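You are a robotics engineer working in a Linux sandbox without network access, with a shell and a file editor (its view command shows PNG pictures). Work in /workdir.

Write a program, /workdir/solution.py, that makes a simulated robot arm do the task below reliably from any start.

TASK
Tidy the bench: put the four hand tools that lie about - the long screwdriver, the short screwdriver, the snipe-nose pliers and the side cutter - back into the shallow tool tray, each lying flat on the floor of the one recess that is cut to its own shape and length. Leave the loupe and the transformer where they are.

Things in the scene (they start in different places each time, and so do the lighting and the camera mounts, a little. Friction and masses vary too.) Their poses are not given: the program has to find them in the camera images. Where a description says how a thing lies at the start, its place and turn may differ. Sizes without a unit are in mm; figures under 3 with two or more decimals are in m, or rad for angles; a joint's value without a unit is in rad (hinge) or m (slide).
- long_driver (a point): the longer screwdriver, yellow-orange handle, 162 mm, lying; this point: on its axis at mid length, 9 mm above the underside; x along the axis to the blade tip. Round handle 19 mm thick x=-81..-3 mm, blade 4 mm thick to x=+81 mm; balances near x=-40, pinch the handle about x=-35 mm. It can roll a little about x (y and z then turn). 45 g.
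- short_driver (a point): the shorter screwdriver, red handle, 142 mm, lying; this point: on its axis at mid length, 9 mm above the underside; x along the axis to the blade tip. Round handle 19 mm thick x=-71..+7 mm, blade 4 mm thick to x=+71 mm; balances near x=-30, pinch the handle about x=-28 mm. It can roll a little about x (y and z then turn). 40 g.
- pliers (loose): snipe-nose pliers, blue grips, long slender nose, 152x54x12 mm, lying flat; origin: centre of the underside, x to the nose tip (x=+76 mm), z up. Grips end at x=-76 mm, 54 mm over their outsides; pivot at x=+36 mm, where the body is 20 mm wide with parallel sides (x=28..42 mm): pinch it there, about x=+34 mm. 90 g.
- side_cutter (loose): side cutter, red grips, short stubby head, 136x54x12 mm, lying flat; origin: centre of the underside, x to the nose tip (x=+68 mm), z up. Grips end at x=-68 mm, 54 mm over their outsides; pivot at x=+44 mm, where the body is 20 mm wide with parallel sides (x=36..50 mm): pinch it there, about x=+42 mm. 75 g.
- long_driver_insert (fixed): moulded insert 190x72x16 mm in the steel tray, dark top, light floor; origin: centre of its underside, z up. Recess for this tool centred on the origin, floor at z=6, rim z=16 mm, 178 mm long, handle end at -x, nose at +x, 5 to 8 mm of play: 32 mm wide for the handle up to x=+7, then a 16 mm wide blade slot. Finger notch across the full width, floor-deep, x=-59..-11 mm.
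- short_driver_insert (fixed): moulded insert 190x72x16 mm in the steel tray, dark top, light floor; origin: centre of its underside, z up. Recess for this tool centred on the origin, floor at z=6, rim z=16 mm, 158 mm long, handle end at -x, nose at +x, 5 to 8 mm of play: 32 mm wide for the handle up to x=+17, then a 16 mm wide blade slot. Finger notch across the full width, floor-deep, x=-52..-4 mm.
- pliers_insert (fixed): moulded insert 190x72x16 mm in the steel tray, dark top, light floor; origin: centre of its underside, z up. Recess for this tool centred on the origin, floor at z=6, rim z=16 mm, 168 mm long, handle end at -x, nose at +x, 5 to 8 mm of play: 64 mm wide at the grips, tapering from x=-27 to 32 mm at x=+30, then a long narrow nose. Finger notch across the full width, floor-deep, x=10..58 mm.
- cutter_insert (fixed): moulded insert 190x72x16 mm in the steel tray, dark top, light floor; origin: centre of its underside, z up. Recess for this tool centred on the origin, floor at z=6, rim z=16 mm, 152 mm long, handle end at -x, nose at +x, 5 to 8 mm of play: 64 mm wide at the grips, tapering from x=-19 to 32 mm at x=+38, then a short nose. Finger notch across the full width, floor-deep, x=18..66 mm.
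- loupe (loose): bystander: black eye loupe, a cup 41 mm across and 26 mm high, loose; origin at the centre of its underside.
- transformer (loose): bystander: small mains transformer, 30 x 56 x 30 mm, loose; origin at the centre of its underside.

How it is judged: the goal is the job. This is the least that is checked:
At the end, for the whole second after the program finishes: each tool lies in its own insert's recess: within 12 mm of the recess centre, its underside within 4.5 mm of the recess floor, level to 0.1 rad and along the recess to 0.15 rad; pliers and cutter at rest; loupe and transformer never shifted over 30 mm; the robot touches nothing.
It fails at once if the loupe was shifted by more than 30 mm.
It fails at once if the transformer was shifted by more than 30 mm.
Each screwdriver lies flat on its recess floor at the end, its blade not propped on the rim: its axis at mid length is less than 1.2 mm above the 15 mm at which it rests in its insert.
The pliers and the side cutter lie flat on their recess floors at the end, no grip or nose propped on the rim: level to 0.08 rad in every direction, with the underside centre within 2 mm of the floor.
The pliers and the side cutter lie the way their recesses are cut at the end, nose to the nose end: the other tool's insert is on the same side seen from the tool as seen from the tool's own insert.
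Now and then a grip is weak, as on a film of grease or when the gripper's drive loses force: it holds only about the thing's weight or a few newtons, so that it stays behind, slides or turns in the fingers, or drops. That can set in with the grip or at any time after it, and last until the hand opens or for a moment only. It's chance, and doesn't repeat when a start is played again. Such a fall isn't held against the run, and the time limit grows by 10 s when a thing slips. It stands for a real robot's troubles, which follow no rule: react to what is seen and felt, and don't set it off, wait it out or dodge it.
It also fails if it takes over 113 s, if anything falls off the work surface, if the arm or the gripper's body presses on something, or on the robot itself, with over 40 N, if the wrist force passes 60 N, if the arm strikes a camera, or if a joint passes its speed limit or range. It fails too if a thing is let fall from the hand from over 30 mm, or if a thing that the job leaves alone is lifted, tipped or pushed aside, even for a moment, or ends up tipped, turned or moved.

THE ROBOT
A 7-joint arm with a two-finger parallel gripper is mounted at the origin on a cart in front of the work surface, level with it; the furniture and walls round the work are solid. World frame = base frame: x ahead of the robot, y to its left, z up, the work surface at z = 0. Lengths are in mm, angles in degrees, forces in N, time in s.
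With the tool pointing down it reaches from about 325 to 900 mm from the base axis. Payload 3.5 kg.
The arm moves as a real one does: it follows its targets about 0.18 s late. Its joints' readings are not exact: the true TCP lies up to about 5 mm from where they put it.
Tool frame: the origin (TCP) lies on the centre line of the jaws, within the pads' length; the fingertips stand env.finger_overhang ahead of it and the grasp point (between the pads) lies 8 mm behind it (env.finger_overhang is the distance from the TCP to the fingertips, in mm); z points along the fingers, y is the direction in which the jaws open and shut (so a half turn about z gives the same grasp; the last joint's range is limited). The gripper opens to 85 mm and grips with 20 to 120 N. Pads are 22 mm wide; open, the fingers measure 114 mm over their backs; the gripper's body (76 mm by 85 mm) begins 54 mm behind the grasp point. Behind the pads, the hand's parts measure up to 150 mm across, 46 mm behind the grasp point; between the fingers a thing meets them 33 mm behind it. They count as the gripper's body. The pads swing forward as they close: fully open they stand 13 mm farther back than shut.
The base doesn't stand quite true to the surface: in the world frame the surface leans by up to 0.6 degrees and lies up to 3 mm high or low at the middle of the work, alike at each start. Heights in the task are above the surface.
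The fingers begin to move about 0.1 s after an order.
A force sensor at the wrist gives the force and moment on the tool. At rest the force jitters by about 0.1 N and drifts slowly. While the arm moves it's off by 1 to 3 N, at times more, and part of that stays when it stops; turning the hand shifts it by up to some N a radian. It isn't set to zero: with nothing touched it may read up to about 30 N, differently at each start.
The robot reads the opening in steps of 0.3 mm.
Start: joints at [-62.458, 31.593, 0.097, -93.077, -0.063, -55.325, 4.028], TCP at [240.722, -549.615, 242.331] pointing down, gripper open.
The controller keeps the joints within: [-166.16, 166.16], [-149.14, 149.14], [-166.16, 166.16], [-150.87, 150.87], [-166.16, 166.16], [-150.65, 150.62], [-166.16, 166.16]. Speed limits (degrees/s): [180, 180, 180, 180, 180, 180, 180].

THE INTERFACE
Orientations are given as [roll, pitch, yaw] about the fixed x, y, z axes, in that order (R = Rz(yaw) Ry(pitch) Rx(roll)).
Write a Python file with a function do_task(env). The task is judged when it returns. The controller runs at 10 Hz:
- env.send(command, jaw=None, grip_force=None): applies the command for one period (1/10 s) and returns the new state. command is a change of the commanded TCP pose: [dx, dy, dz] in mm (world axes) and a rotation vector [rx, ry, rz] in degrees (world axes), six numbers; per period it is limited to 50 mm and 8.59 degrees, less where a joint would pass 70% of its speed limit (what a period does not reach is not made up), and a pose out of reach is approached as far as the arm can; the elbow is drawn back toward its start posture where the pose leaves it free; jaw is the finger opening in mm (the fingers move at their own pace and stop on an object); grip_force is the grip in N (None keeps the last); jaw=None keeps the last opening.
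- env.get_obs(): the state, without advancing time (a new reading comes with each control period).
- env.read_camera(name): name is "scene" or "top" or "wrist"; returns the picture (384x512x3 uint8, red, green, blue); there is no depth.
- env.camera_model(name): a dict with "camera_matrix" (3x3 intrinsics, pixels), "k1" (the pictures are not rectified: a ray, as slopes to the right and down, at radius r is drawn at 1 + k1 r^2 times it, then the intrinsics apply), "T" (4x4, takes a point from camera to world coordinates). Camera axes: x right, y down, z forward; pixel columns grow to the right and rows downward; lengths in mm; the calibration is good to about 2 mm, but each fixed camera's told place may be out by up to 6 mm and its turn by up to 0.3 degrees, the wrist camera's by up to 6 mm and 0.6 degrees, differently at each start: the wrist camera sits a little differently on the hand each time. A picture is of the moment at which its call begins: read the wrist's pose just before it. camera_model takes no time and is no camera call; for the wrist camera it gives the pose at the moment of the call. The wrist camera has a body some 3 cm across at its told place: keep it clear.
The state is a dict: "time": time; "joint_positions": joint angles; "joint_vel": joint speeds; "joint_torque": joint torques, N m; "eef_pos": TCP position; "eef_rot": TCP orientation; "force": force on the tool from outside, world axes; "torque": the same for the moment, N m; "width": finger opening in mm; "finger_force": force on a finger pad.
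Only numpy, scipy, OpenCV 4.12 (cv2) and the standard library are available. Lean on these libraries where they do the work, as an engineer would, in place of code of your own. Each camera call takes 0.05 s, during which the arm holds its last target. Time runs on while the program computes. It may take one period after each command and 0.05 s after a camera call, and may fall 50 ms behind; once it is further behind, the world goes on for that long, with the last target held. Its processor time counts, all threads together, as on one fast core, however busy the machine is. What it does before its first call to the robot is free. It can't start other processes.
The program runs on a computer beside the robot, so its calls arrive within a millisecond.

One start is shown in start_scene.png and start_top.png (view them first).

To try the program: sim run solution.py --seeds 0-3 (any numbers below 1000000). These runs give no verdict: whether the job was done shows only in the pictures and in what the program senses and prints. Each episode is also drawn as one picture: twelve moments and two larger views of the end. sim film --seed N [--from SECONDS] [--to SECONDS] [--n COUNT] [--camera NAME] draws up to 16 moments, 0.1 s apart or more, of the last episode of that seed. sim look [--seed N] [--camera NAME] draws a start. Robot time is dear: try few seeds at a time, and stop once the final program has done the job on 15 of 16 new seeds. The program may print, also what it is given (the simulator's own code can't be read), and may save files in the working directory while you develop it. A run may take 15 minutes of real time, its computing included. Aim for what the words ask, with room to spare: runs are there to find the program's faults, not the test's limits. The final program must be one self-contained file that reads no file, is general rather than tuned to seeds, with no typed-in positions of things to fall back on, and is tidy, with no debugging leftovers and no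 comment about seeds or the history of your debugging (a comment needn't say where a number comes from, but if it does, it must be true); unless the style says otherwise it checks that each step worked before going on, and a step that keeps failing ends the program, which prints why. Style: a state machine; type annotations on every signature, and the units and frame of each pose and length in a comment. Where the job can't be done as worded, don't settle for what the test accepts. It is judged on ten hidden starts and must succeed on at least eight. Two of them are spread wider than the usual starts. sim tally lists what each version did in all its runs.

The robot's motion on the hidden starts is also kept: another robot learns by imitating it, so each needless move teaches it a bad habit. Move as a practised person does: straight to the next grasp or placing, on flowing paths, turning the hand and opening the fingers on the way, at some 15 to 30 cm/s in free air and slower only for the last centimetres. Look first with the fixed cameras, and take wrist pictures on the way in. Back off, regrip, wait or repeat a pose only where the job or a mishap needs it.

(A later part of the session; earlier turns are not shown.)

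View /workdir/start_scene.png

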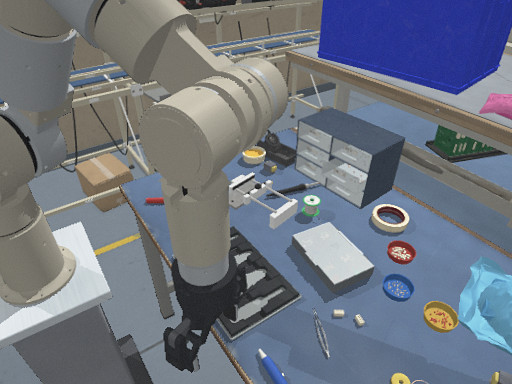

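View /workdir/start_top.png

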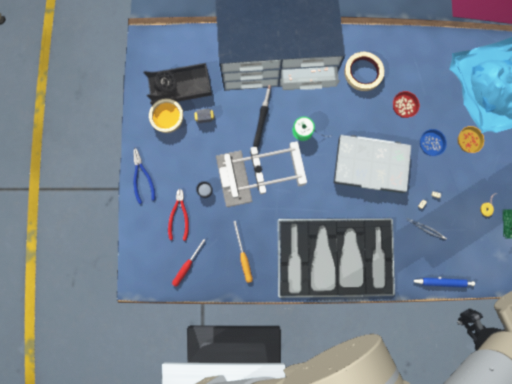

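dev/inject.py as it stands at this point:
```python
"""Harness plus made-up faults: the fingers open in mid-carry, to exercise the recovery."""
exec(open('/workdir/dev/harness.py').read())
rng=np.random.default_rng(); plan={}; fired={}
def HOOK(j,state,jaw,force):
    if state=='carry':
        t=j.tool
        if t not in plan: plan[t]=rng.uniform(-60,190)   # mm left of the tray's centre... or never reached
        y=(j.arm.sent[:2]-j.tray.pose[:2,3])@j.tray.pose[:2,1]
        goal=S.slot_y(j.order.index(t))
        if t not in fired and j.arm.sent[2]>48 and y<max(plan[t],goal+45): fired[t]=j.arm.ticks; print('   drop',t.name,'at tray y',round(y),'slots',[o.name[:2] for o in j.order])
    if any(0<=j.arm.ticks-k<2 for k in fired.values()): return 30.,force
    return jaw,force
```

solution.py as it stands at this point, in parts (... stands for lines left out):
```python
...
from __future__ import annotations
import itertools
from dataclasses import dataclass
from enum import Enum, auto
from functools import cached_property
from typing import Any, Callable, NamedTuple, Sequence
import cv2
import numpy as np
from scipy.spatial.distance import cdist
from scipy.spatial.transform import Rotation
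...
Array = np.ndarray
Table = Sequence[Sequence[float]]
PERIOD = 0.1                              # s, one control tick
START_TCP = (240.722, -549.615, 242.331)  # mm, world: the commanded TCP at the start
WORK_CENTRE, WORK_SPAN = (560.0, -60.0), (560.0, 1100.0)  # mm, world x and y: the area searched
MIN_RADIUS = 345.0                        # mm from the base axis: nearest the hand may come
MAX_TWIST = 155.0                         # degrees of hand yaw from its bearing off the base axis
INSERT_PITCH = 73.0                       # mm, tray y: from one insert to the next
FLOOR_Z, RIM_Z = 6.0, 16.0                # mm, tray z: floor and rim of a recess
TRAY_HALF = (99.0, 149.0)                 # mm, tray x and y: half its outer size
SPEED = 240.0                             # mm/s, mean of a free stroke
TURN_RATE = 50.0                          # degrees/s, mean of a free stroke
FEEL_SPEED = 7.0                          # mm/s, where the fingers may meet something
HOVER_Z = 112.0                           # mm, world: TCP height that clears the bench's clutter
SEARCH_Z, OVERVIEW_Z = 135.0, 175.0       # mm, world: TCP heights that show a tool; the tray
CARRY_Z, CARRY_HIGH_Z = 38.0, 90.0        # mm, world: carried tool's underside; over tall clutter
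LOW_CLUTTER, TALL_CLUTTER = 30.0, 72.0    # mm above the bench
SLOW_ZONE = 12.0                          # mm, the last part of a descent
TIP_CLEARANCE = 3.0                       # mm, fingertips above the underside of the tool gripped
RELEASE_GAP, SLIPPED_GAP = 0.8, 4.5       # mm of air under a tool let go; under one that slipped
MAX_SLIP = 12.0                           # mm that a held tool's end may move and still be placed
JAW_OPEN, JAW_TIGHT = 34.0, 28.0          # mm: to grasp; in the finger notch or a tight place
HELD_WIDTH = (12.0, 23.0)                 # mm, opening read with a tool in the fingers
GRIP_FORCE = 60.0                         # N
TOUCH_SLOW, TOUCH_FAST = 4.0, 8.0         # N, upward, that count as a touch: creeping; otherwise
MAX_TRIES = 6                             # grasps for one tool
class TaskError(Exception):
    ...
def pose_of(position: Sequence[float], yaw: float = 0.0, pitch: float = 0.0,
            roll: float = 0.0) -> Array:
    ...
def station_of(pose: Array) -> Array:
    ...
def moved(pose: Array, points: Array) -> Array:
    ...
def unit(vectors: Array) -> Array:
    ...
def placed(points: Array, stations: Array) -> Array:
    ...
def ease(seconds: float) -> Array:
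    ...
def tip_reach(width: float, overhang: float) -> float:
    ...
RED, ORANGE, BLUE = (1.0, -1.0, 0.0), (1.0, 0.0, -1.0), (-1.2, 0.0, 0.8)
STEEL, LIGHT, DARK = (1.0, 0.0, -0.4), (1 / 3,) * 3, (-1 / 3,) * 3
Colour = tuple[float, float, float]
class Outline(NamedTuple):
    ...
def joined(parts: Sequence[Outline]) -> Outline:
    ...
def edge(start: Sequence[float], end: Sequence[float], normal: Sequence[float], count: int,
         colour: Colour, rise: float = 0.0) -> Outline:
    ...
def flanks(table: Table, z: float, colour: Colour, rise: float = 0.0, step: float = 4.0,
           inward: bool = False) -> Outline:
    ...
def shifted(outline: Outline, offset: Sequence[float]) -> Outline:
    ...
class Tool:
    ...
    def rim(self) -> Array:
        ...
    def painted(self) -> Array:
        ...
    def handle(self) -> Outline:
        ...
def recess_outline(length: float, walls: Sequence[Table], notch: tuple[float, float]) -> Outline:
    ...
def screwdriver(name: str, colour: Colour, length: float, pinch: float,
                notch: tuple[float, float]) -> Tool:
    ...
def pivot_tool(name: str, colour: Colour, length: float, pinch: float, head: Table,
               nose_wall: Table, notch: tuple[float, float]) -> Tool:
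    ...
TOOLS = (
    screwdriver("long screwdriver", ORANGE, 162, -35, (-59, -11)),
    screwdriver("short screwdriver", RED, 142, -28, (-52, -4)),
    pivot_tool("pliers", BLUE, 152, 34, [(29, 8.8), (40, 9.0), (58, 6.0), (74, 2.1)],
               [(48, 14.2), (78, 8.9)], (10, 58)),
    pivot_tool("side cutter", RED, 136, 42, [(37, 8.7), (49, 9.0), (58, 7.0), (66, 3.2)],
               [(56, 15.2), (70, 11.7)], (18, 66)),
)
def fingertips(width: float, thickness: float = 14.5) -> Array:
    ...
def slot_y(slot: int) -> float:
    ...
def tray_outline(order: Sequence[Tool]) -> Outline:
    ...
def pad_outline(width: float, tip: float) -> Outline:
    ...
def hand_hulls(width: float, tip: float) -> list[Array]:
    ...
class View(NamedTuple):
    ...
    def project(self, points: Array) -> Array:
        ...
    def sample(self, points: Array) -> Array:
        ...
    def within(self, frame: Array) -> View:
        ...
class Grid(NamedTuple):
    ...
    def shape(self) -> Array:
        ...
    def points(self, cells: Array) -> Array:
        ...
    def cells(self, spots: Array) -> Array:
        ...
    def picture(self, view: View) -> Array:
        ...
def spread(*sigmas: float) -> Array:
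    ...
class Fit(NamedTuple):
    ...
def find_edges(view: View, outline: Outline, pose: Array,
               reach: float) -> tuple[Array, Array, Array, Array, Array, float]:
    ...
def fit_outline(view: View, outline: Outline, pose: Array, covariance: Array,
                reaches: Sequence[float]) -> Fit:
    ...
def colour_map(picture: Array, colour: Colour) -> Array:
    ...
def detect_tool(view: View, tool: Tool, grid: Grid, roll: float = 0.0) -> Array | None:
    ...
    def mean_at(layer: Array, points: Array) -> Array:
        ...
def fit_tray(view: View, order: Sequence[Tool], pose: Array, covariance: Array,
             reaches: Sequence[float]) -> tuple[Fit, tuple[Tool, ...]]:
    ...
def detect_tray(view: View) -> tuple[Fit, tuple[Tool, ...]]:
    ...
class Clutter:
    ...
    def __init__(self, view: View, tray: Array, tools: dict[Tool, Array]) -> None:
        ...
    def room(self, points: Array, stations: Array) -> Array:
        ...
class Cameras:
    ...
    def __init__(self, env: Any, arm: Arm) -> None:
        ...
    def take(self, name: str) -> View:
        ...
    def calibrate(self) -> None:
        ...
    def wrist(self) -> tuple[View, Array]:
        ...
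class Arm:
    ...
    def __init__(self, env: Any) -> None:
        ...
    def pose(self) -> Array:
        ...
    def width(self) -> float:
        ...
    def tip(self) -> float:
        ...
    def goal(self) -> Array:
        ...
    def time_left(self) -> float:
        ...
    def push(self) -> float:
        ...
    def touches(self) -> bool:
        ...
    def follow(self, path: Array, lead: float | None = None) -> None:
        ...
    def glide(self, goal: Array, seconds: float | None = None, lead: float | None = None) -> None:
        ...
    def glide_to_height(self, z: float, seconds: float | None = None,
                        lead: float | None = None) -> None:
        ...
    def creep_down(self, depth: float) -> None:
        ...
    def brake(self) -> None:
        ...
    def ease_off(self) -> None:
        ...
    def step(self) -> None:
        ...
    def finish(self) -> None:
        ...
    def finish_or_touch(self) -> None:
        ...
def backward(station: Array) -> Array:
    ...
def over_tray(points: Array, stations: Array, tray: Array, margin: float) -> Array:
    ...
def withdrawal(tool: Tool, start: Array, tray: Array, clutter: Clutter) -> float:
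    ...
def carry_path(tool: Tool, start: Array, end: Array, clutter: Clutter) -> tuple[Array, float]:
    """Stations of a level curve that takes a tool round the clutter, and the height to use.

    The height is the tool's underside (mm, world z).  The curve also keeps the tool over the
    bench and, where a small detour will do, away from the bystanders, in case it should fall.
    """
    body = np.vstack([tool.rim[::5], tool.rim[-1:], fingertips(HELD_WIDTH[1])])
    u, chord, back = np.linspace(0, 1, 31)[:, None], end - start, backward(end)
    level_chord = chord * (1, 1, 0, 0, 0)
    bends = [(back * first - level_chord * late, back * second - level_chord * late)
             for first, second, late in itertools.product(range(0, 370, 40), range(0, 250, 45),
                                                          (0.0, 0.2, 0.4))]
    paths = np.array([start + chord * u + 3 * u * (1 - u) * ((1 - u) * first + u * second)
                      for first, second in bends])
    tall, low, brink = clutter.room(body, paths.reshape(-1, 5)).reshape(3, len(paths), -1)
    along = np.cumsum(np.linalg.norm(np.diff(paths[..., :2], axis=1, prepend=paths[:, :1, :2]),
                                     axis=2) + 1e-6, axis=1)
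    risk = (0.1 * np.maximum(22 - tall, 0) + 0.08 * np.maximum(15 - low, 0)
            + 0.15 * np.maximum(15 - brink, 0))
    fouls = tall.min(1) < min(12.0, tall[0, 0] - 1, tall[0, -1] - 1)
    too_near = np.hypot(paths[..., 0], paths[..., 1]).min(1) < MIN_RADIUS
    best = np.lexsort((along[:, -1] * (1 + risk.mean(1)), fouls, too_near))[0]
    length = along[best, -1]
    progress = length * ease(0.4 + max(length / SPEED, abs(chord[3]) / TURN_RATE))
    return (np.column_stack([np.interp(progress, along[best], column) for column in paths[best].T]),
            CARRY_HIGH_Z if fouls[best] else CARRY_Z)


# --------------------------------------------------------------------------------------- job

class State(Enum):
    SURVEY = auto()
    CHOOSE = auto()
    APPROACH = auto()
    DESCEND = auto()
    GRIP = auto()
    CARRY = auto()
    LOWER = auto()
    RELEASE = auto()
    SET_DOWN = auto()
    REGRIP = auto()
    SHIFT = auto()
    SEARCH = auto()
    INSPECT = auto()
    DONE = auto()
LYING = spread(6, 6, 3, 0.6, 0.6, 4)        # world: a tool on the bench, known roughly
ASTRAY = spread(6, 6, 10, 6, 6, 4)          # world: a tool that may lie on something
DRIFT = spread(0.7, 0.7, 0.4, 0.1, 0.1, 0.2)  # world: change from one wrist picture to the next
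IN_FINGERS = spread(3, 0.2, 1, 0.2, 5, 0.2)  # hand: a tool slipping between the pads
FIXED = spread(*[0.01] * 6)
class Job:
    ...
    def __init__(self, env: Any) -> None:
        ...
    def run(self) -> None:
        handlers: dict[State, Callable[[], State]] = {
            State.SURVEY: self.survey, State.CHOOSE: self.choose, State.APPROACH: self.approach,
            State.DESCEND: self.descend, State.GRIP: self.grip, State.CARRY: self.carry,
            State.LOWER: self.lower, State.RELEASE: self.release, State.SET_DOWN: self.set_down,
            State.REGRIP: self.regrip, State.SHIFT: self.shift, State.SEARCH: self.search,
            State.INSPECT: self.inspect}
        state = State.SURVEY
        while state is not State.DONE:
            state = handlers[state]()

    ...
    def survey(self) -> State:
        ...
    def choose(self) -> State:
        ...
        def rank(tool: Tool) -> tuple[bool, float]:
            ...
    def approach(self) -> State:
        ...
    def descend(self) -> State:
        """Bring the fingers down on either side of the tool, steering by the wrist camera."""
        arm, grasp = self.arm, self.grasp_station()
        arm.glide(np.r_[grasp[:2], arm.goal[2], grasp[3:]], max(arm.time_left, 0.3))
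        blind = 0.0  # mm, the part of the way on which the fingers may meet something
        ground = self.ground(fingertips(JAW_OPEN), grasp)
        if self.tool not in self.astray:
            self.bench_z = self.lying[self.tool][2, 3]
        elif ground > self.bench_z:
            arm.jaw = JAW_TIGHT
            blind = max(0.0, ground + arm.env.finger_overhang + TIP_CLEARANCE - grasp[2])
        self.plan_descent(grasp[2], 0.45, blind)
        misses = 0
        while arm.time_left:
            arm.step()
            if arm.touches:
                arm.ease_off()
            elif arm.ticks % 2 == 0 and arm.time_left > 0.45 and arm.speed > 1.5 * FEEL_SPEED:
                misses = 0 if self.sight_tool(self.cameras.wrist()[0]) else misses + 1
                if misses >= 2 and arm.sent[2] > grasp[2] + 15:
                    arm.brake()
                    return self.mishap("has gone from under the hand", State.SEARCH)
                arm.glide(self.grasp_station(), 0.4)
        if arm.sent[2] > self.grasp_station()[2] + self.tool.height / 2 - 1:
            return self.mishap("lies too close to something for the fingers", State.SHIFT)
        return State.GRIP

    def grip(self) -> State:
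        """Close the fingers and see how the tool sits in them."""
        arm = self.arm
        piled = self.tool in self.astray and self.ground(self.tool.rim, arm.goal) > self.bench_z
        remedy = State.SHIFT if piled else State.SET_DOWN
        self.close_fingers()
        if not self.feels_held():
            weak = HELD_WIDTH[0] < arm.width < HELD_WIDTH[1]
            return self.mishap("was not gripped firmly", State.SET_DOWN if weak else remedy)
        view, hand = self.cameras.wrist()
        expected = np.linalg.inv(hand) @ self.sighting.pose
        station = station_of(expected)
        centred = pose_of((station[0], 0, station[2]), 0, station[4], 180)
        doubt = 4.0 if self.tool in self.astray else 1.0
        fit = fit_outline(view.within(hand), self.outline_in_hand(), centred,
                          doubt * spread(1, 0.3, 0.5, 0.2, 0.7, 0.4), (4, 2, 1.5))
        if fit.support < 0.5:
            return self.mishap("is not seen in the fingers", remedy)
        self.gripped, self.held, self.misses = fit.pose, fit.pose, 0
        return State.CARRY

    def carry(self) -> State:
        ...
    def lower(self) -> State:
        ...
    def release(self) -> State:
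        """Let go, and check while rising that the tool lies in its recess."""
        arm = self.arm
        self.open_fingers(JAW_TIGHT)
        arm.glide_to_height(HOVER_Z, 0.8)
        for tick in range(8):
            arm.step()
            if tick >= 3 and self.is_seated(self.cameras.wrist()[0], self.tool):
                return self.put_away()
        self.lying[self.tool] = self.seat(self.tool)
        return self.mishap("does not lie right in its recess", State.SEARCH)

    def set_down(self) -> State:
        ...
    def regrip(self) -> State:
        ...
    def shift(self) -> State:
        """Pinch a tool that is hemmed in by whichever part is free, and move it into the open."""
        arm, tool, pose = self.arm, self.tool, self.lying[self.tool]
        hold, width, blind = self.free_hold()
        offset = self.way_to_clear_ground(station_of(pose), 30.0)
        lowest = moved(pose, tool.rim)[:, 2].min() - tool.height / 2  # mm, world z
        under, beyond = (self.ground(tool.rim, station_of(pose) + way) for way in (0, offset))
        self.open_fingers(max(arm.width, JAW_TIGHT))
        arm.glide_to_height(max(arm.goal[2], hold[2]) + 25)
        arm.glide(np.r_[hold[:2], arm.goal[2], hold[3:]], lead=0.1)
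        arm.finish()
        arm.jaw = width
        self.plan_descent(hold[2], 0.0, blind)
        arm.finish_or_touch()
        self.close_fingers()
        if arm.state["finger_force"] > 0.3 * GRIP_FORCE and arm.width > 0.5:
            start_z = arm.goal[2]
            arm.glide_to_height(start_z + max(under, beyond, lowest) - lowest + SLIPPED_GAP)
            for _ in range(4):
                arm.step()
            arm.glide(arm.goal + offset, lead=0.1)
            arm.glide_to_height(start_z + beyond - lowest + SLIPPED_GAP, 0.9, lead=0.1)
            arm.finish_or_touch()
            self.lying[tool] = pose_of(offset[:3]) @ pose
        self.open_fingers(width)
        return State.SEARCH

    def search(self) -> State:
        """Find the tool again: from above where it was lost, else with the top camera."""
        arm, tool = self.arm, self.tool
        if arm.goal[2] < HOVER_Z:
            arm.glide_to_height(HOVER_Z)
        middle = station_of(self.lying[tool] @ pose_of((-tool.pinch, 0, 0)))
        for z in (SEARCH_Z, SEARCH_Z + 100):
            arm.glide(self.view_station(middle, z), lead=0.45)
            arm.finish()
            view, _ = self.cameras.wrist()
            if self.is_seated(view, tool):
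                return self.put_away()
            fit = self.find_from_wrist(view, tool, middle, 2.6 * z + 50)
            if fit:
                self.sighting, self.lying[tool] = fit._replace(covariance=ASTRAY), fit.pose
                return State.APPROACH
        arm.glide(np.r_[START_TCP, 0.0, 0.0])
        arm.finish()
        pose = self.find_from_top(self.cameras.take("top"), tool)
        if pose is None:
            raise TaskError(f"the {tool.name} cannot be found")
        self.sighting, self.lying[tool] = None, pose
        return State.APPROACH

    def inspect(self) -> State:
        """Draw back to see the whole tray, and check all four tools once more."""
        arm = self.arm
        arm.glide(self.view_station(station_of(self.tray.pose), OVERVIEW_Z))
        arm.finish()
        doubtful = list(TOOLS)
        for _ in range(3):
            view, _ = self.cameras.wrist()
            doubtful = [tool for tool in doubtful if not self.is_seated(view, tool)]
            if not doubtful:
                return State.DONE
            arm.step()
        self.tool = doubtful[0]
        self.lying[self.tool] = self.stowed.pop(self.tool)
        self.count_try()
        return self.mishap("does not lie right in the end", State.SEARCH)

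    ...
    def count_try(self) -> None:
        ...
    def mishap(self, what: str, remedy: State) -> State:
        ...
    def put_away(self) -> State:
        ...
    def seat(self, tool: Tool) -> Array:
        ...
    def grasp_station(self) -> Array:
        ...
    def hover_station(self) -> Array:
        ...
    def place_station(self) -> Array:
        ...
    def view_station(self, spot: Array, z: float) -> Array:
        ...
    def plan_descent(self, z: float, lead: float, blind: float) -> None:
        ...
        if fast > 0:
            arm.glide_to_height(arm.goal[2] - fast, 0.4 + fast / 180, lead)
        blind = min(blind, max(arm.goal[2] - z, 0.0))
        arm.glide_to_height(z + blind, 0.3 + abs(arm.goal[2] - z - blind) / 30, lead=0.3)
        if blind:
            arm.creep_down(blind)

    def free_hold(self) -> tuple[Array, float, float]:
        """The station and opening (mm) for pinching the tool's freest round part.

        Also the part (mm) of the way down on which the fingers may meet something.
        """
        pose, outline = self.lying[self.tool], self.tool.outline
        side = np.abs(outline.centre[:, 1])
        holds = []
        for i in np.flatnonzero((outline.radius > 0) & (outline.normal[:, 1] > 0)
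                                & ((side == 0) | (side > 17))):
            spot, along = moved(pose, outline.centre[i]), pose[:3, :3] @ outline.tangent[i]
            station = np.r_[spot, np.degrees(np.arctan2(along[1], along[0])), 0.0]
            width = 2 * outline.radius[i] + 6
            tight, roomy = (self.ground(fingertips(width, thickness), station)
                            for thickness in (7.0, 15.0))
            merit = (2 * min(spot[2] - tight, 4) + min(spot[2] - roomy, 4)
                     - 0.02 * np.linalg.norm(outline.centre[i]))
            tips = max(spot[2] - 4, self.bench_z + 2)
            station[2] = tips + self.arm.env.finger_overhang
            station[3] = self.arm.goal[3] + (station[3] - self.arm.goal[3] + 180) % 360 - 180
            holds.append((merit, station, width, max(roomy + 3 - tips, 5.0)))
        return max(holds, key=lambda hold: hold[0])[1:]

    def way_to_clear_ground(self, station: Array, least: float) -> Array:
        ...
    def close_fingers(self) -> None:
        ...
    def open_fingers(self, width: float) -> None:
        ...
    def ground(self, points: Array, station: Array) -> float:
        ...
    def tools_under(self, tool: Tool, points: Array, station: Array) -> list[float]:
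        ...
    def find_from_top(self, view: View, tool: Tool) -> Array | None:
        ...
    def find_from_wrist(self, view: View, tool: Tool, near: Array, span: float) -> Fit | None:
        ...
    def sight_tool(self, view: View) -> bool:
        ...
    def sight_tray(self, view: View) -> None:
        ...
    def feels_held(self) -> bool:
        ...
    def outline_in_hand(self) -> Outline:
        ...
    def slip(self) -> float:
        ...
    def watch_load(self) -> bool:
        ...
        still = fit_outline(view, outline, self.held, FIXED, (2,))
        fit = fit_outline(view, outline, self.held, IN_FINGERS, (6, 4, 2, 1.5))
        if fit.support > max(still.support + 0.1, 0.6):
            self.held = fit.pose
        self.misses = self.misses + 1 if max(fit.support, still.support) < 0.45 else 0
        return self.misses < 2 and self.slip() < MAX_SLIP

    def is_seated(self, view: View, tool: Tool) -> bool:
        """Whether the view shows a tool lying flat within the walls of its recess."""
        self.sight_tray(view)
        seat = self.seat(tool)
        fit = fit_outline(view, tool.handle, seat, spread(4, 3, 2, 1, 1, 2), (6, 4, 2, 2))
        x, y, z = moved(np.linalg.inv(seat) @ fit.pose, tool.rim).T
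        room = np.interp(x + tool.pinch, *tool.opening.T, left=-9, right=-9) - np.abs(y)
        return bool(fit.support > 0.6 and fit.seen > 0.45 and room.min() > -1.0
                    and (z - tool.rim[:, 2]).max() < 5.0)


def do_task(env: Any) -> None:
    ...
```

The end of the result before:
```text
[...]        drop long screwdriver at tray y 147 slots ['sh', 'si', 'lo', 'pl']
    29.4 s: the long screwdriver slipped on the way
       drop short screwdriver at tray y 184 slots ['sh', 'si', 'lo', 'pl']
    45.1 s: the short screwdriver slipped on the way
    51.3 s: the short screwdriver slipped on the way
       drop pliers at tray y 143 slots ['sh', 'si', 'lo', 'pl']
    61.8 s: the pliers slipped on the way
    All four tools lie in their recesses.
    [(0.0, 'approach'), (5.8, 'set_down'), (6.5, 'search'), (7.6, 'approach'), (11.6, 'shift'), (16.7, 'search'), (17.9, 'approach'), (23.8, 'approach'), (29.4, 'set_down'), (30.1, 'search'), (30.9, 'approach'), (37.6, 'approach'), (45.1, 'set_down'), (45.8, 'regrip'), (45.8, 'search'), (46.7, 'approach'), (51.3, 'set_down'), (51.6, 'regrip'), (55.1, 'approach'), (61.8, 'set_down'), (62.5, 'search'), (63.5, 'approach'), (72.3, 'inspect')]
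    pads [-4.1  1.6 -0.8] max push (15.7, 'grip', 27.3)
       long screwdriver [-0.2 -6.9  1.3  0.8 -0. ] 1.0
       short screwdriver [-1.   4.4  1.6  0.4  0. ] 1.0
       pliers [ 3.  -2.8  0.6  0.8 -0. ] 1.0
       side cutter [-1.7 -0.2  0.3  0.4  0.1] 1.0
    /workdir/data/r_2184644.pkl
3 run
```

```bash
cd /workdir; python3 dev/show.py data/r_2184644.pkl f 0 75 | grep -E "is_seated|regrip|lower.*tray|inspect" ;echo; python3 dev/show.py data/r_2184628.pkl ft 43.5 46.7 | grep -v " tray "; python3 dev/show.py data/r_2184644.pkl p 70.5 75; cp m.png m2.png; python3 dev/show.py data/r_2186117.pkl tp 60.4 68.3 | tail -52
```

View /workdir/m.png

View /workdir/m2.png

```text
7.59 search side  is_seated [ 497.8 -269.5    8.8    1.8   -0.6] 0.00 0.95 z=132
17.89 search side  is_seated [ 497.2 -269.6    8.3    1.8   -0.6] 0.00 1.00 z=134
23.49 release side  is_seated [ 496.2 -269.5    8.4    2.3   -0.7] 1.00 0.32 z=43
23.64 release side  is_seated [ 496.7 -269.1    9.2    2.5   -0.6] 1.00 0.41 z=64
23.79 release side  is_seated [ 496.3 -269.4    9.5    2.3   -0.6] 1.00 0.47 z=80
30.89 search long  is_seated [ 423.4 -345.2    8.2    1.9   -0.8] 0.00 1.00 z=126
36.09 lower tray sight_tray [ 457.9 -307.9    3.6    1.8   -0.6] 0.90 0.91 z=53
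36.34 lower tray sight_tray [ 458.1 -307.9    3.8    1.8   -0.6] 0.97 0.88 z=49
37.59 release long  is_seated [ 423.4 -345.3   10.2    1.6   -0.3] 0.94 0.78 z=44
45.84 regrip short regrip [ 420.6 -113.2    2.2    0.9   -0. ] 0.00 0.74 z=53
46.69 search short is_seated [ 425.2 -198.5    9.     1.9   -0.7] 0.00 1.00 z=130
51.59 regrip short regrip [ 427.9 -149.3    1.7    0.8    0.8] 0.98 0.94 z=21
53.64 lower tray sight_tray [ 456.8 -307.2    3.3    1.9   -0.8] 0.84 0.48 z=57
53.89 lower tray sight_tray [ 456.8 -307.4    3.2    1.9   -0.8] 0.88 0.46 z=54
55.14 release short is_seated [ 424.4 -198.9    9.4    2.4   -0.5] 1.00 0.84 z=47
63.54 search plier is_seated [ 494.4 -419.7   11.2    4.7   -0.1] 0.12 1.00 z=131
70.14 lower tray sight_tray [ 458.3 -307.     3.8    1.6   -0.7] 0.86 0.64 z=51
70.39 lower tray sight_tray [ 458.5 -307.     4.1    1.6   -0.6] 0.82 0.50 z=50
70.64 lower tray sight_tray [ 458.8 -307.2    4.5    1.7   -0.6] 0.83 0.50 z=44
71.99 release plier is_seated [ 498.3 -418.6   10.7    2.3   -0.6] 1.00 0.33 z=47
72.14 release plier is_seated [ 498.2 -418.6   10.7    2.3   -0.7] 1.00 0.45 z=67
72.29 release plier is_seated [ 498.6 -418.4   10.6    2.4   -0.6] 1.00 0.49 z=82
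73.34 inspect tray sight_tray [ 458.1 -307.3    4.2    1.7   -0.5] 0.72 1.00 z=171
73.34 inspect long  is_seated [ 423.7 -351.7   10.3    2.5   -0.6] 1.00 1.00 z=171
73.34 inspect tray sight_tray [ 457.7 -307.3    3.8    1.7   -0.6] 0.70 1.00 z=171
73.34 inspect short is_seated [ 425.1 -194.2   10.4    2.1   -0.6] 1.00 1.00 z=171
73.34 inspect tray sight_tray [ 457.6 -307.3    3.5    1.7   -0.6] 0.71 1.00 z=171
73.34 inspect plier is_seated [ 497.9 -418.4   10.4    2.5   -0.6] 1.00 1.00 z=171
73.34 inspect tray sight_tray [ 457.6 -307.3    3.3    1.7   -0.6] 0.71 1.00 z=171
73.34 inspect side  is_seated [ 496.7 -269.8    9.9    2.1   -0.5] 1.00 1.00 z=171

44.70 grip side  grip [-0.8 -0.2 18.   0.3  1.7] 1.00 0.13 z=21
44.85 carry side  watch_load [-0.8 -0.2 18.   0.3  1.7] 1.00 0.13 z=21
44.85 carry side  watch_load [-1.1 -0.2 18.   0.3  1.5] 1.00 0.13 z=21
45.40 regrip side  regrip [507.4 -60.6   2.8 -19.7  -1.6] 0.43 0.33 z=23
46.65 search side  is_seated [ 489.6 -124.7    9.    -1.9   -0.5] 0.00 1.00 z=132
46.65 search side  find_from_wrist [506.4 -60.8   2.5 -23.6  -0.8] 1.00 1.00 z=132
46.65 search side  find_from_wrist [506.5 -60.6   6.9 -23.5  -3.4] 1.00 1.00 z=132
46.65 search side  find_from_wrist [507.7 -60.2   4.1 -23.6   2.1] 0.95 1.00 z=132
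46.65 search side  find_from_wrist [506.1 -63.    4.6 -24.4  -0. ] 0.91 1.00 z=132
43.50 descend [ 0.   0.  -0.7  0. ] [503.5 -68.8  23.7] F-0.3 w28.0 ff0
43.60 descend [ 0.   0.  -0.7  0. ] [503.5 -68.8  23. ] F0.2 w28.0 ff0
43.70 descend [ 0.   0.  -0.7  0. ] [503.5 -68.8  22.3] F-0.2 w28.0 ff0
43.80 descend [ 0.   0.  -0.7  0. ] [503.5 -68.8  21.6] F0.5 w28.0 ff0
43.90 descend [ 0.   0.  -0.7  0. ] [503.5 -68.8  20.9] F0.1 w28.0 ff0
44.00 descend [ 0.   0.  -0.7  0. ] [503.5 -68.8  20.2] F0.3 w28.0 ff0
44.10 descend [ 0.   0.  -0.7  0. ] [503.5 -68.9  20.1] F11.9 w28.0 ff6
44.20 descend [0.  0.  4.7 0. ] [503.5 -68.9  20. ] F15.2 w28.0 ff8
44.30 descend [ 0.   0.  -2.2  0. ] [503.6 -68.8  20.3] F-0.2 w28.0 ff0
44.40 grip [0. 0. 0. 0.] [503.8 -68.9  20.7] F-0.0 w28.0 ff0
44.50 grip [0. 0. 0. 0.] [503.3 -69.5  20.9] F4.5 w15.2 ff44
44.60 grip [0. 0. 0. 0.] [503.5 -69.4  20.9] F3.6 w13.4 ff59
44.70 grip [0. 0. 0. 0.] [503.5 -69.4  20.9] F3.8 w13.4 ff59
44.85 carry [0.  0.  2.6 0. ] [503.5 -69.4  20.9] F3.2 w13.4 ff59
45.00 carry [0.  0.  6.5 0. ] [503.1 -68.8  22.5] F6.5 w9.4 ff6
45.10 set_down [ 0.   0.  -7.5  0. ] [503.5 -68.7  25.8] F-0.7 w0.0 ff0
45.20 set_down [0. 0. 0. 0.] [503.8 -68.7  25.9] F0.5 w13.4 ff0
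45.30 set_down [0. 0. 0. 0.] [503.3 -68.5  23.6] F-0.1 w28.3 ff0
45.40 set_down [0. 0. 0. 0.] [503.1 -69.   22.7] F-0.2 w34.0 ff0
45.55 search [0.  0.  3.8 0. ] [503.3 -68.8  22.6] F0.1 w34.0 ff0
45.65 search [ 0.   0.  10.1  0. ] [502.9 -68.5  23.9] F0.1 w34.0 ff0
45.75 search [ 0.   0.  14.3  0. ] [502.2 -68.2  30.2] F-0.3 w34.0 ff0
45.85 search [ 0.   0.  16.4  0. ] [502.8 -68.6  42.1] F-0.4 w34.0 ff0
45.95 search [-3.3  1.1 17.4  0. ] [503.5 -68.8  57.3] F1.5 w34.0 ff0
46.05 search [-8.8  2.9 16.9  0. ] [502.3 -68.2  73.9] F-1.2 w34.0 ff0
46.15 search [-12.4   4.1  13.8   0. ] [497.8 -66.5  91. ] F-0.5 w34.0 ff0
46.25 search [-14.3   4.7   8.1   0. ] [488.3 -63.5 106.6] F1.0 w34.0 ff0
46.35 search [-14.3   4.7   4.2   0. ] [476.2 -59.6 118.4] F0.5 w34.0 ff0
46.45 search [-12.4   4.1   3.7   0. ] [461.3 -54.7 125.3] F1.1 w34.0 ff0
46.55 search [-8.8  2.9  2.6  0. ] [447.5 -50.2 129.2] F-0.9 w34.0 ff0
46.65 search [-3.3  1.1  1.   0. ] [436.6 -46.7 132.2] F-0.6 w34.0 ff0
63.12 descend [ 0.   0.  -0.7  0. ] [432.8 -95.8  29.4] F0.0 w28.0 ff0
63.22 descend [ 0.   0.  -0.7  0. ] [432.8 -95.8  28.7] F0.1 w28.0 ff0
63.32 descend [ 0.   0.  -0.7  0. ] [432.8 -95.8  28. ] F2.6 w28.0 ff1
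63.42 descend [ 0.   0.  -0.7  0. ] [432.9 -95.9  27.7] F9.6 w28.0 ff3
63.52 descend [0.  0.  4.6 0. ] [433.  -96.   27.4] F10.1 w28.0 ff4
63.62 descend [ 0.   0.  -2.2  0. ] [433.2 -96.   27.9] F-0.3 w28.0 ff0
63.72 shift [0. 0. 0. 0.] [433.  -95.8  28.4] F-0.2 w28.0 ff0
63.82 shift [0. 0. 0. 0.] [432.9 -95.8  28.5] F0.1 w28.0 ff0
63.92 shift [0.  0.  2.6 0. ] [432.9 -95.8  28.6] F0.1 w28.0 ff0
64.02 shift [0.  0.  6.2 0. ] [432.2 -95.7  29.5] F-0.8 w28.0 ff0
64.12 shift [0.  0.  7.4 0. ] [432.2 -95.8  33.5] F-0.2 w28.0 ff0
64.22 shift [0.  0.  6.2 0. ] [432.7 -95.9  40.1] F0.5 w28.0 ff0
64.32 shift [-2.8  0.2  2.6  0. ] [433.2 -95.9  46.8] F1.4 w28.0 ff0
64.42 shift [-7.   0.4  0.   0. ] [432.8 -95.9  51.4] F0.2 w28.0 ff0
64.52 shift [-9.1  0.5  0.   0. ] [427.2 -95.3  52.9] F-0.2 w28.0 ff0
64.62 shift [-9.1  0.5  0.   0. ] [419.2 -94.5  53.1] F-0.4 w28.0 ff0
64.72 shift [-7.   0.4  0.   0. ] [410.4 -94.1  53.2] F0.0 w28.0 ff0
64.82 shift [-2.8  0.2  0.   0. ] [402.7 -94.   53.5] F0.4 w28.0 ff0
64.92 shift [ 0.  0. -1.  0.] [397.8 -94.   53.6] F-0.2 w28.0 ff0
65.02 shift [ 0.   0.  -2.9  0. ] [396.2 -94.   53.2] F0.3 w23.2 ff0
65.12 shift [ 0.  0. -4.  0.] [396.1 -94.   51.7] F-0.3 w23.2 ff0
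65.22 shift [ 0.   0.  -3.4  0. ] [395.6 -93.8  48.3] F0.3 w23.2 ff0
65.32 shift [ 0.   0.  -2.6  0. ] [395.1 -93.6  44.5] F-0.5 w23.2 ff0
65.42 shift [ 0.   0.  -2.3  0. ] [394.9 -93.6  41.4] F0.4 w23.2 ff0
65.52 shift [ 0.   0.  -1.7  0. ] [394.9 -93.6  39. ] F0.0 w23.2 ff0
65.62 shift [ 0.   0.  -1.4  0. ] [394.9 -93.6  37. ] F0.3 w23.2 ff0
65.72 shift [ 0.   0.  -0.7  0. ] [394.9 -93.6  35.4] F-0.1 w23.2 ff0
65.82 shift [ 0.   0.  -0.7  0. ] [394.8 -93.5  34.3] F-0.1 w23.2 ff0
65.92 shift [ 0.   0.  -0.7  0. ] [394.7 -93.5  33.5] F0.0 w23.2 ff0
66.02 shift [ 0.   0.  -0.7  0. ] [394.6 -93.5  32.7] F-0.1 w23.2 ff0
66.12 shift [ 0.   0.  -0.7  0. ] [394.4 -93.5  32. ] F-0.0 w23.2 ff0
66.22 shift [ 0.   0.  -0.7  0. ] [394.4 -93.5  31.2] F-0.1 w23.2 ff0
66.32 shift [ 0.   0.  -0.7  0. ] [394.6 -93.5  30.5] F-0.1 w23.2 ff0
66.42 shift [ 0.   0.  -0.7  0. ] [394.7 -93.5  29.8] F0.2 w23.2 ff0
66.52 shift [ 0.   0.  -0.7  0. ] [394.8 -93.6  29.5] F12.5 w23.2 ff6
66.62 shift [0.  0.  4.6 0. ] [394.8 -93.6  29.4] F19.4 w23.2 ff10
66.72 shift [ 0.   0.  -2.2  0. ] [394.8 -93.4  29.8] F-0.1 w23.2 ff0
66.82 shift [0. 0. 0. 0.] [395.3 -93.3  30.2] F-0.2 w23.2 ff0
66.92 shift [0. 0. 0. 0.] [395.1 -93.5  30.2] F0.1 w9.7 ff0
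67.02 shift [0. 0. 0. 0.] [395.  -93.4  30.3] F0.7 w0.0 ff0
67.12 shift [0. 0. 0. 0.] [395.1 -93.5  30.4] F-0.3 w0.0 ff0
67.22 shift [0. 0. 0. 0.] [395.  -93.6  30.5] F-0.3 w0.0 ff0
67.32 shift [0. 0. 0. 0.] [395.  -93.5  30.4] F-0.1 w13.4 ff0
67.42 shift [0. 0. 0. 0.] [394.9 -93.5  30.4] F-0.1 w23.2 ff0
67.52 search [0.  0.  4.5 0. ] [394.7 -93.5  30.4] F-0.2 w23.2 ff0
67.62 search [ 0.   0.  11.7  0. ] [393.8 -93.4  32.3] F-0.1 w23.2 ff0
67.72 search [ 0.  0. 16.  0.] [393.6 -93.3  39.9] F-0.7 w23.2 ff0
67.82 search [ 2.7 -0.2 19.8  0. ] [394.3 -93.5  53.1] F0.2 w23.2 ff0
67.92 search [ 6.4 -0.5 21.7  0. ] [395.9 -93.5  70.1] F-1.1 w23.2 ff0
68.02 search [ 7.6 -0.6 18.5  0. ] [400.4 -93.8  89.8] F-0.1 w23.2 ff0
68.12 search [ 6.4 -0.5 10.2  0. ] [407.3 -94.3 109.2] F1.3 w23.2 ff0
68.22 search [ 2.7 -0.2  2.4  0. ] [414.2 -94.8 124.1] F0.4 w23.2 ff0
```

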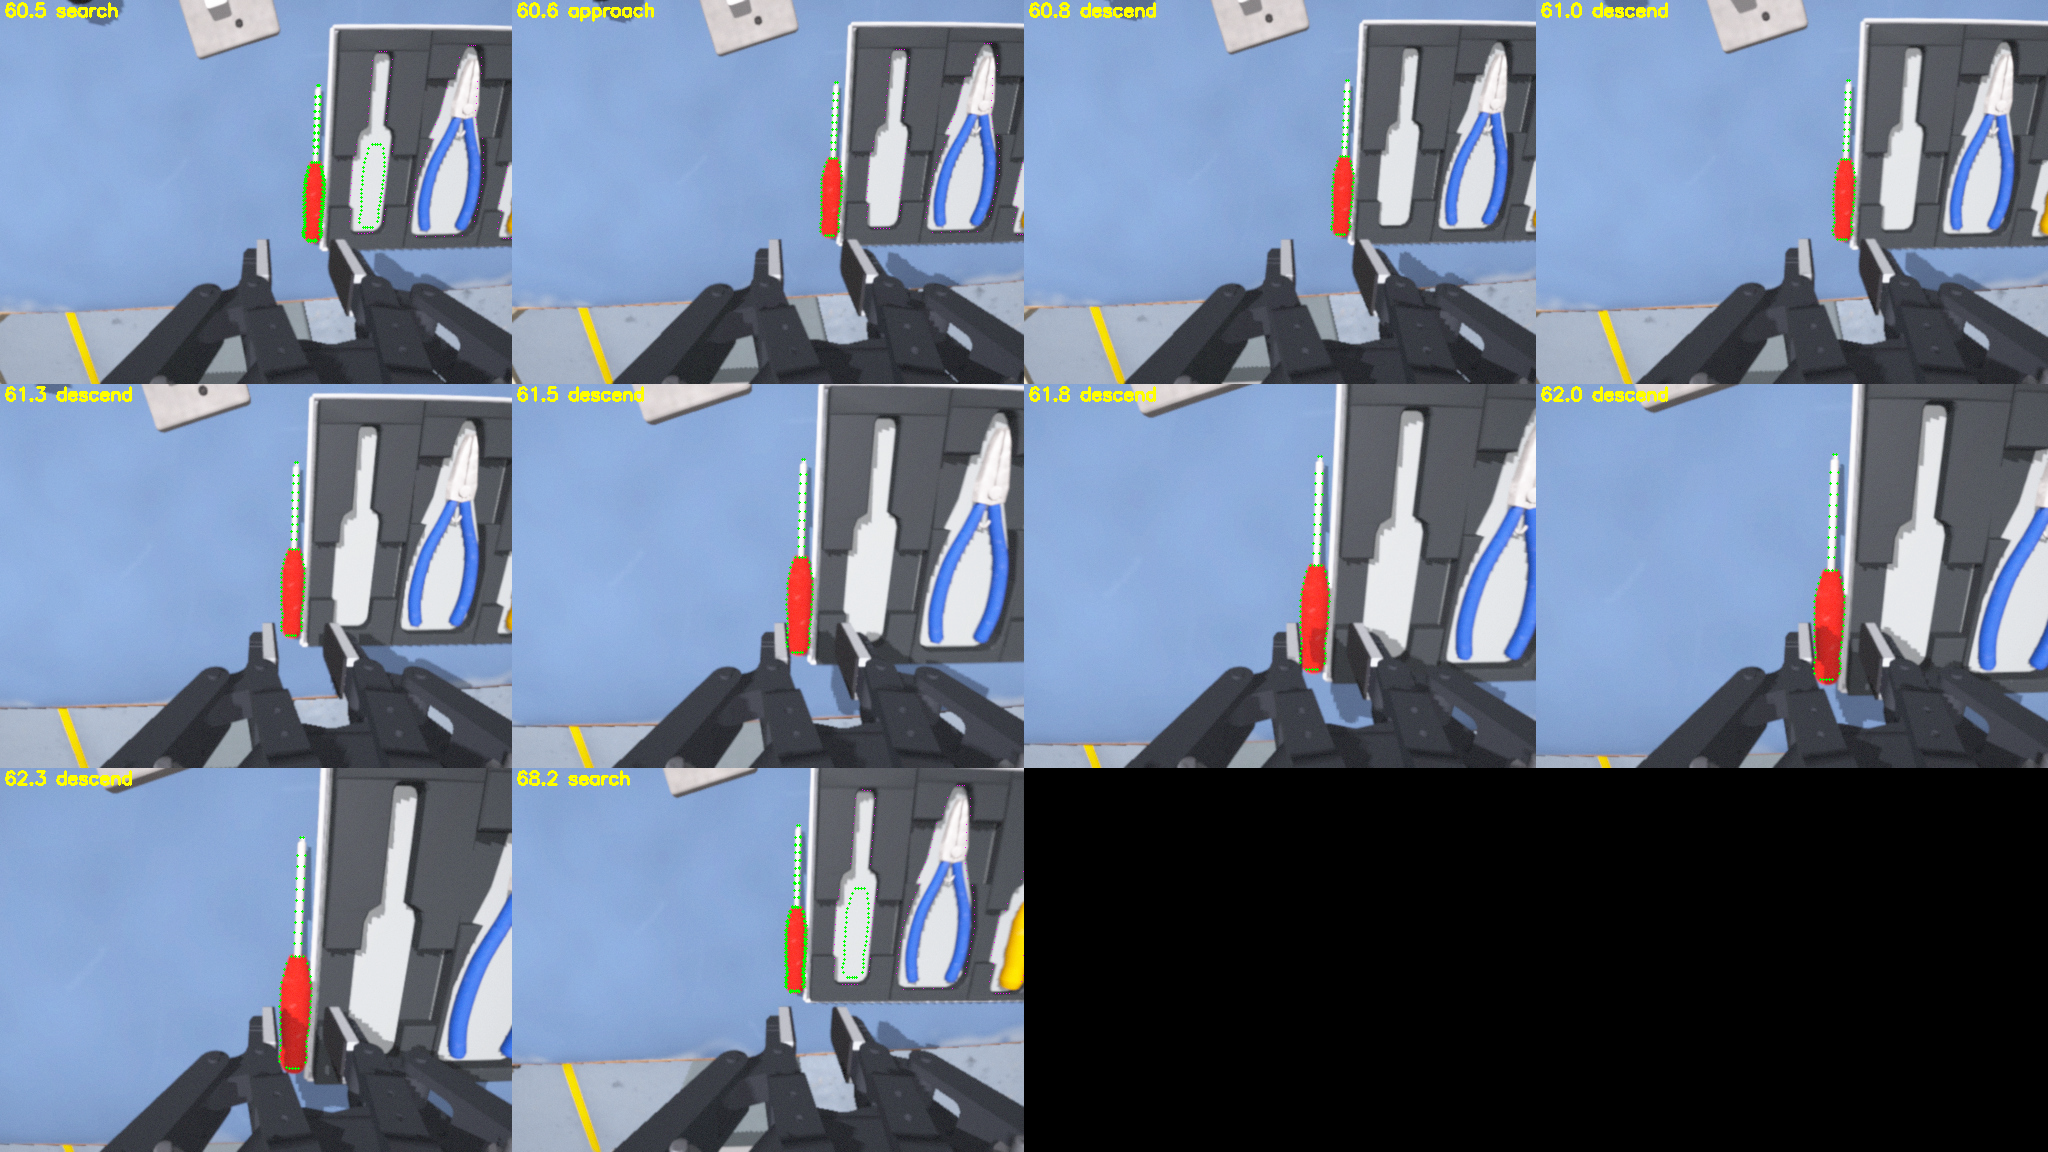

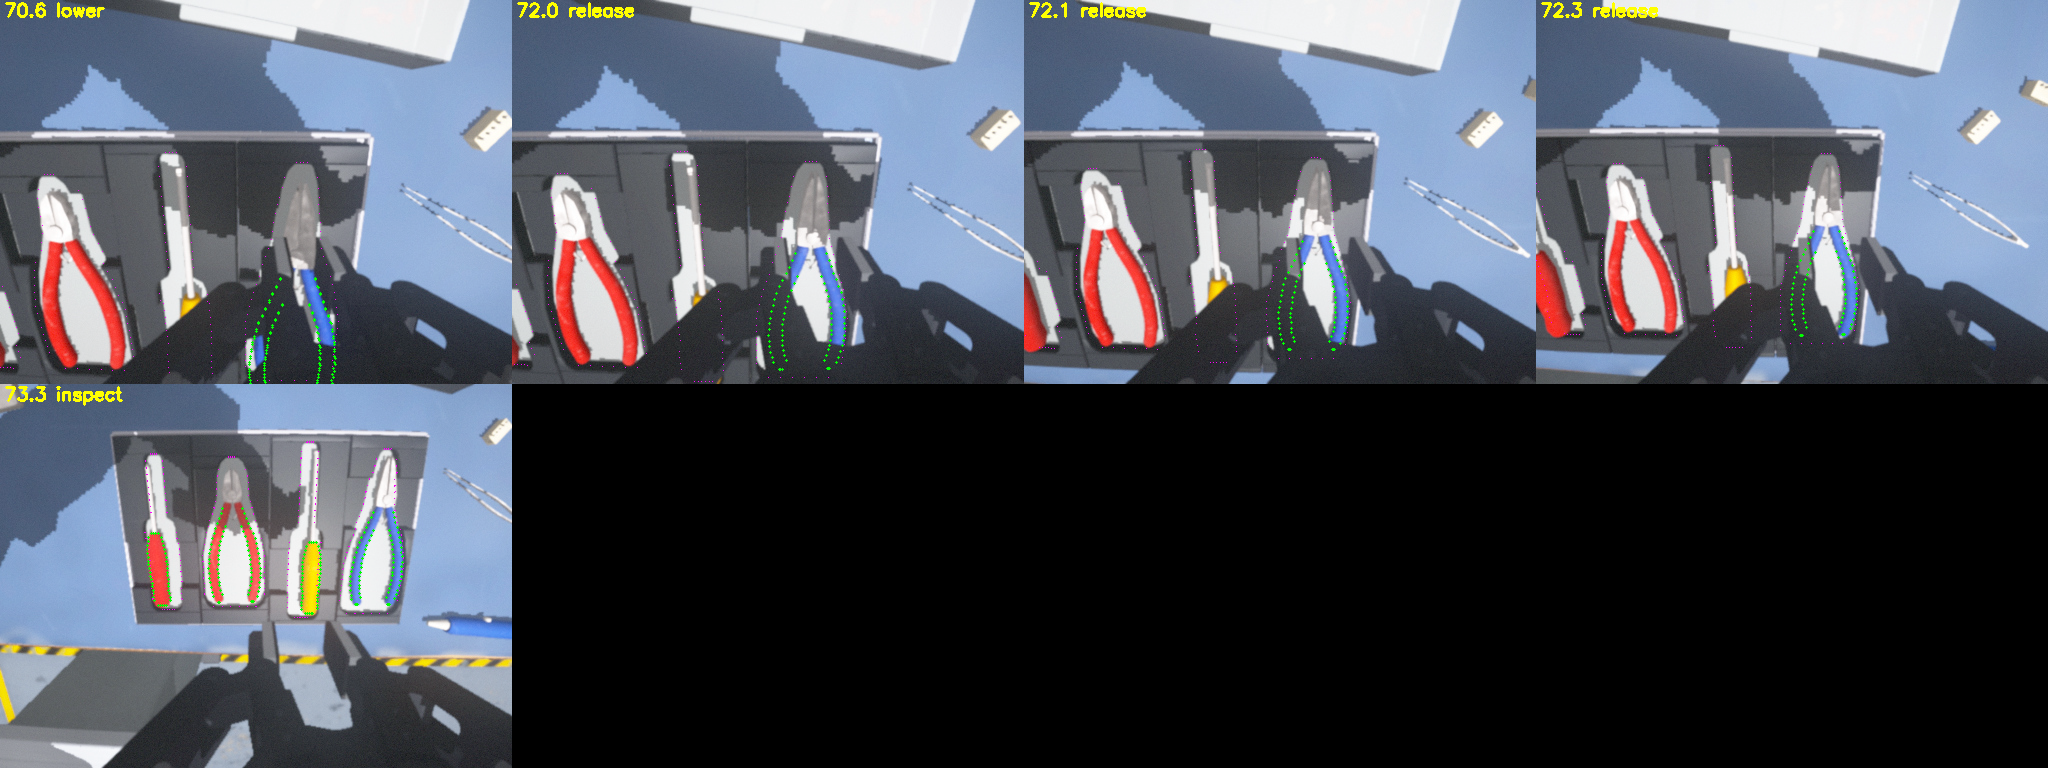

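```bash
cd /workdir; python3 - <<'E'
exec(open('dev/ed.py').read())
rep("    SHIFT = auto()\n","    SHIFT = auto()\n    ROLL = auto()\n")
rep("State.SEARCH: self.search,\n            State.INSPECT: self.inspect}","State.ROLL: self.roll,\n            State.SEARCH: self.search, State.INSPECT: self.inspect}")
rep("self.grasp_station()[2] + self.tool.height / 2 - 1:","self.grasp_station()[2] + min(self.tool.height - 9, 8.5):")
rep('''        hold, width, blind = self.free_hold()
''','''        free = self.free_hold()
        if free is None:
            return State.ROLL
        hold, width, blind = free
''')
between("        self.open_fingers(max(arm.width, JAW_TIGHT))\n","        self.close_fingers()\n        if arm.state","        self.come_down_at(hold, width, blind)\n")
rep("    def search(self)",'''    def roll(self) -> State:
        """Roll or slide a tool that offers no hold into the open, under the shut fingertips."""
        arm, station = self.arm, self.grasp_station()
        away = unit(self.way_to_clear_ground(station, 30.0))
        station[2:] = station[2] + self.tool.height - TIP_CLEARANCE - 4, station[3], 0.0
        self.come_down_at(station - 3 * away, 0.0, 8.0)
        arm.glide_to_height(arm.goal[2] - 1.2, 0.3)
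        arm.glide(arm.goal + 28 * away, 1.4, lead=0.0)
        while arm.time_left:
            arm.step()
            if arm.push > 20:
                arm.glide_to_height(arm.goal[2] + 0.5, 0.2)
        return State.SEARCH

    def search(self)''')
rep("    def free_hold(self) -> tuple[Array, float, float]:",'''    def come_down_at(self, station: Array, width: float, blind: float) -> None:
        """Hop to a station nearby with a new opening (mm); creep the last blind mm or to a touch."""
        arm = self.arm
        self.open_fingers(max(arm.width, JAW_TIGHT))
        arm.glide_to_height(max(arm.goal[2], station[2]) + 20)
        arm.glide(np.r_[station[:2], arm.goal[2], station[3:]], lead=0.1)
        arm.finish()
        arm.jaw = width
        self.plan_descent(station[2], 0.0, blind)
        arm.finish_or_touch()

    def free_hold(self) -> tuple[Array, float, float] | None:''')
rep("for pinching the tool's freest round part.","for pinching the tool's freest round part, if any is free.")
rep('''            merit = (2 * min(spot[2] - tight, 4)''','''            if spot[2] < max(tight, roomy - 7) + 0.5:
                continue
            merit = (2 * min(spot[2] - tight, 4)''')
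rep("return max(holds, key=lambda hold: hold[0])[1:]","return max(holds, key=lambda hold: hold[0])[1:] if holds else None")
rep('''    def is_seated(self, view: View, tool: Tool) -> bool:
        """Whether the view shows a tool lying flat within the walls of its recess."""''','''    def is_seated(self, view: View, tool: Tool, slack: float) -> bool:
        """Whether the view shows a tool lying flat within its recess's walls, give or take slack (mm)."""''')
rep("fit.seen > 0.45 and room.min() > -1.0","fit.seen > 0.3 and room.min() > -slack")
rep("self.is_seated(self.cameras.wrist()[0], self.tool)","self.is_seated(self.cameras.wrist()[0], self.tool, 1.0)")
rep("if self.is_seated(view, tool):","if self.is_seated(view, tool, 0.0):")
rep("if not self.is_seated(view, tool)]","if not self.is_seated(view, tool, 2.0)]")
done()
s=open('dev/inject.py').read().replace("rng.uniform(-60,190)","rng.uniform(185,200)").replace("if t not in fired and","if t.height>15 and t not in fired and"); open('dev/inject_wall.py','w').write(s)
s=open('dev/harness.py').read().replace("'shift',","'shift','roll',"); open('dev/harness.py','w').write(s)
E
sim run dev/inject_wall.py --seeds 11,15 | grep -v drawn
```

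```text
seed 11: ran (62.02 s, 0.37 s of it while the program computed)
  peaks (forces smoothed over 0.04 s; joint_speed as a share of its limit): {'wrist_N': 19.55, 'joint_speed': 0.21}
  printed:
       drop long screwdriver at tray y 174 slots ['sh', 'pl', 'lo', 'si']
    16.1 s: the long screwdriver slipped on the way
    20.7 s: the long screwdriver lies too close to something for the fingers
       drop short screwdriver at tray y 185 slots ['sh', 'pl', 'lo', 'si']
    49.5 s: the short screwdriver slipped on the way
    55.7 s: the short screwdriver slipped on the way
    All four tools lie in their recesses.
    [(0.0, 'approach'), (9.6, 'approach'), (16.1, 'set_down'), (16.8, 'search'), (17.6, 'approach'), (20.7, 'shift'), (20.7, 'roll'), (25.1, 'search'), (25.9, 'approach'), (33.5, 'approach'), (42.4, 'approach'), (49.5, 'set_down'), (50.2, 'regrip'), (50.2, 'search'), (51.1, 'approach'), (55.7, 'set_down'), (55.9, 'regrip'), (59.6, 'inspect')]
    pads [-6.2  1.7  1.1] max push (19.1, 'descend', 56.6)
       long screwdriver [-0.3 -0.8  0.  -0.  -0.1] 1.0
       short screwdriver [ 0.6  0.4 -0.3 -0.4 -0.1] 0.8
       pliers [-0.2 -0.8  0.2 -0.2 -0. ] 1.0
       side cutter [ 0.2 -0.3 -0.3 -0.4 -0.2] 1.0
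    /workdir/data/r_2190009.pkl
seed 15: ran (50.57 s, 0.37 s of it while the program computed)
  peaks (forces smoothed over 0.04 s; joint_speed as a share of its limit): {'wrist_N': 15.06, 'joint_speed': 0.21}
  printed:
       drop long screwdriver at tray y 173 slots ['lo', 'si', 'sh', 'pl']
    14.0 s: the long screwdriver slipped on the way
       drop short screwdriver at tray y 190 slots ['lo', 'si', 'sh', 'pl']
    38.9 s: the short screwdriver slipped on the way
    All four tools lie in their recesses.
    [(0.0, 'approach'), (8.4, 'approach'), (14.0, 'set_down'), (14.7, 'regrip'), (14.7, 'search'), (15.5, 'approach'), (22.5, 'approach'), (31.1, 'approach'), (38.9, 'set_down'), (39.6, 'regrip'), (39.6, 'search'), (40.6, 'approach'), (48.3, 'inspect')]
    pads [-0.3 -5.3 -3.7] max push (17.7, 'lower', 30.4)
       long screwdriver [ 0.3  0.4  0.1 -0.2 -0.1] 0.93
       short screwdriver [ 0.2  0.2 -0.6  0.  -0.1] 1.0
       pliers [-1.3 -0.4 -0.3  0.1 -0.3] 1.0
       side cutter [ 0.4  0.8 -0.3  0.4 -0.2] 1.0
    /workdir/data/r_2190293.pkl
2 run
```

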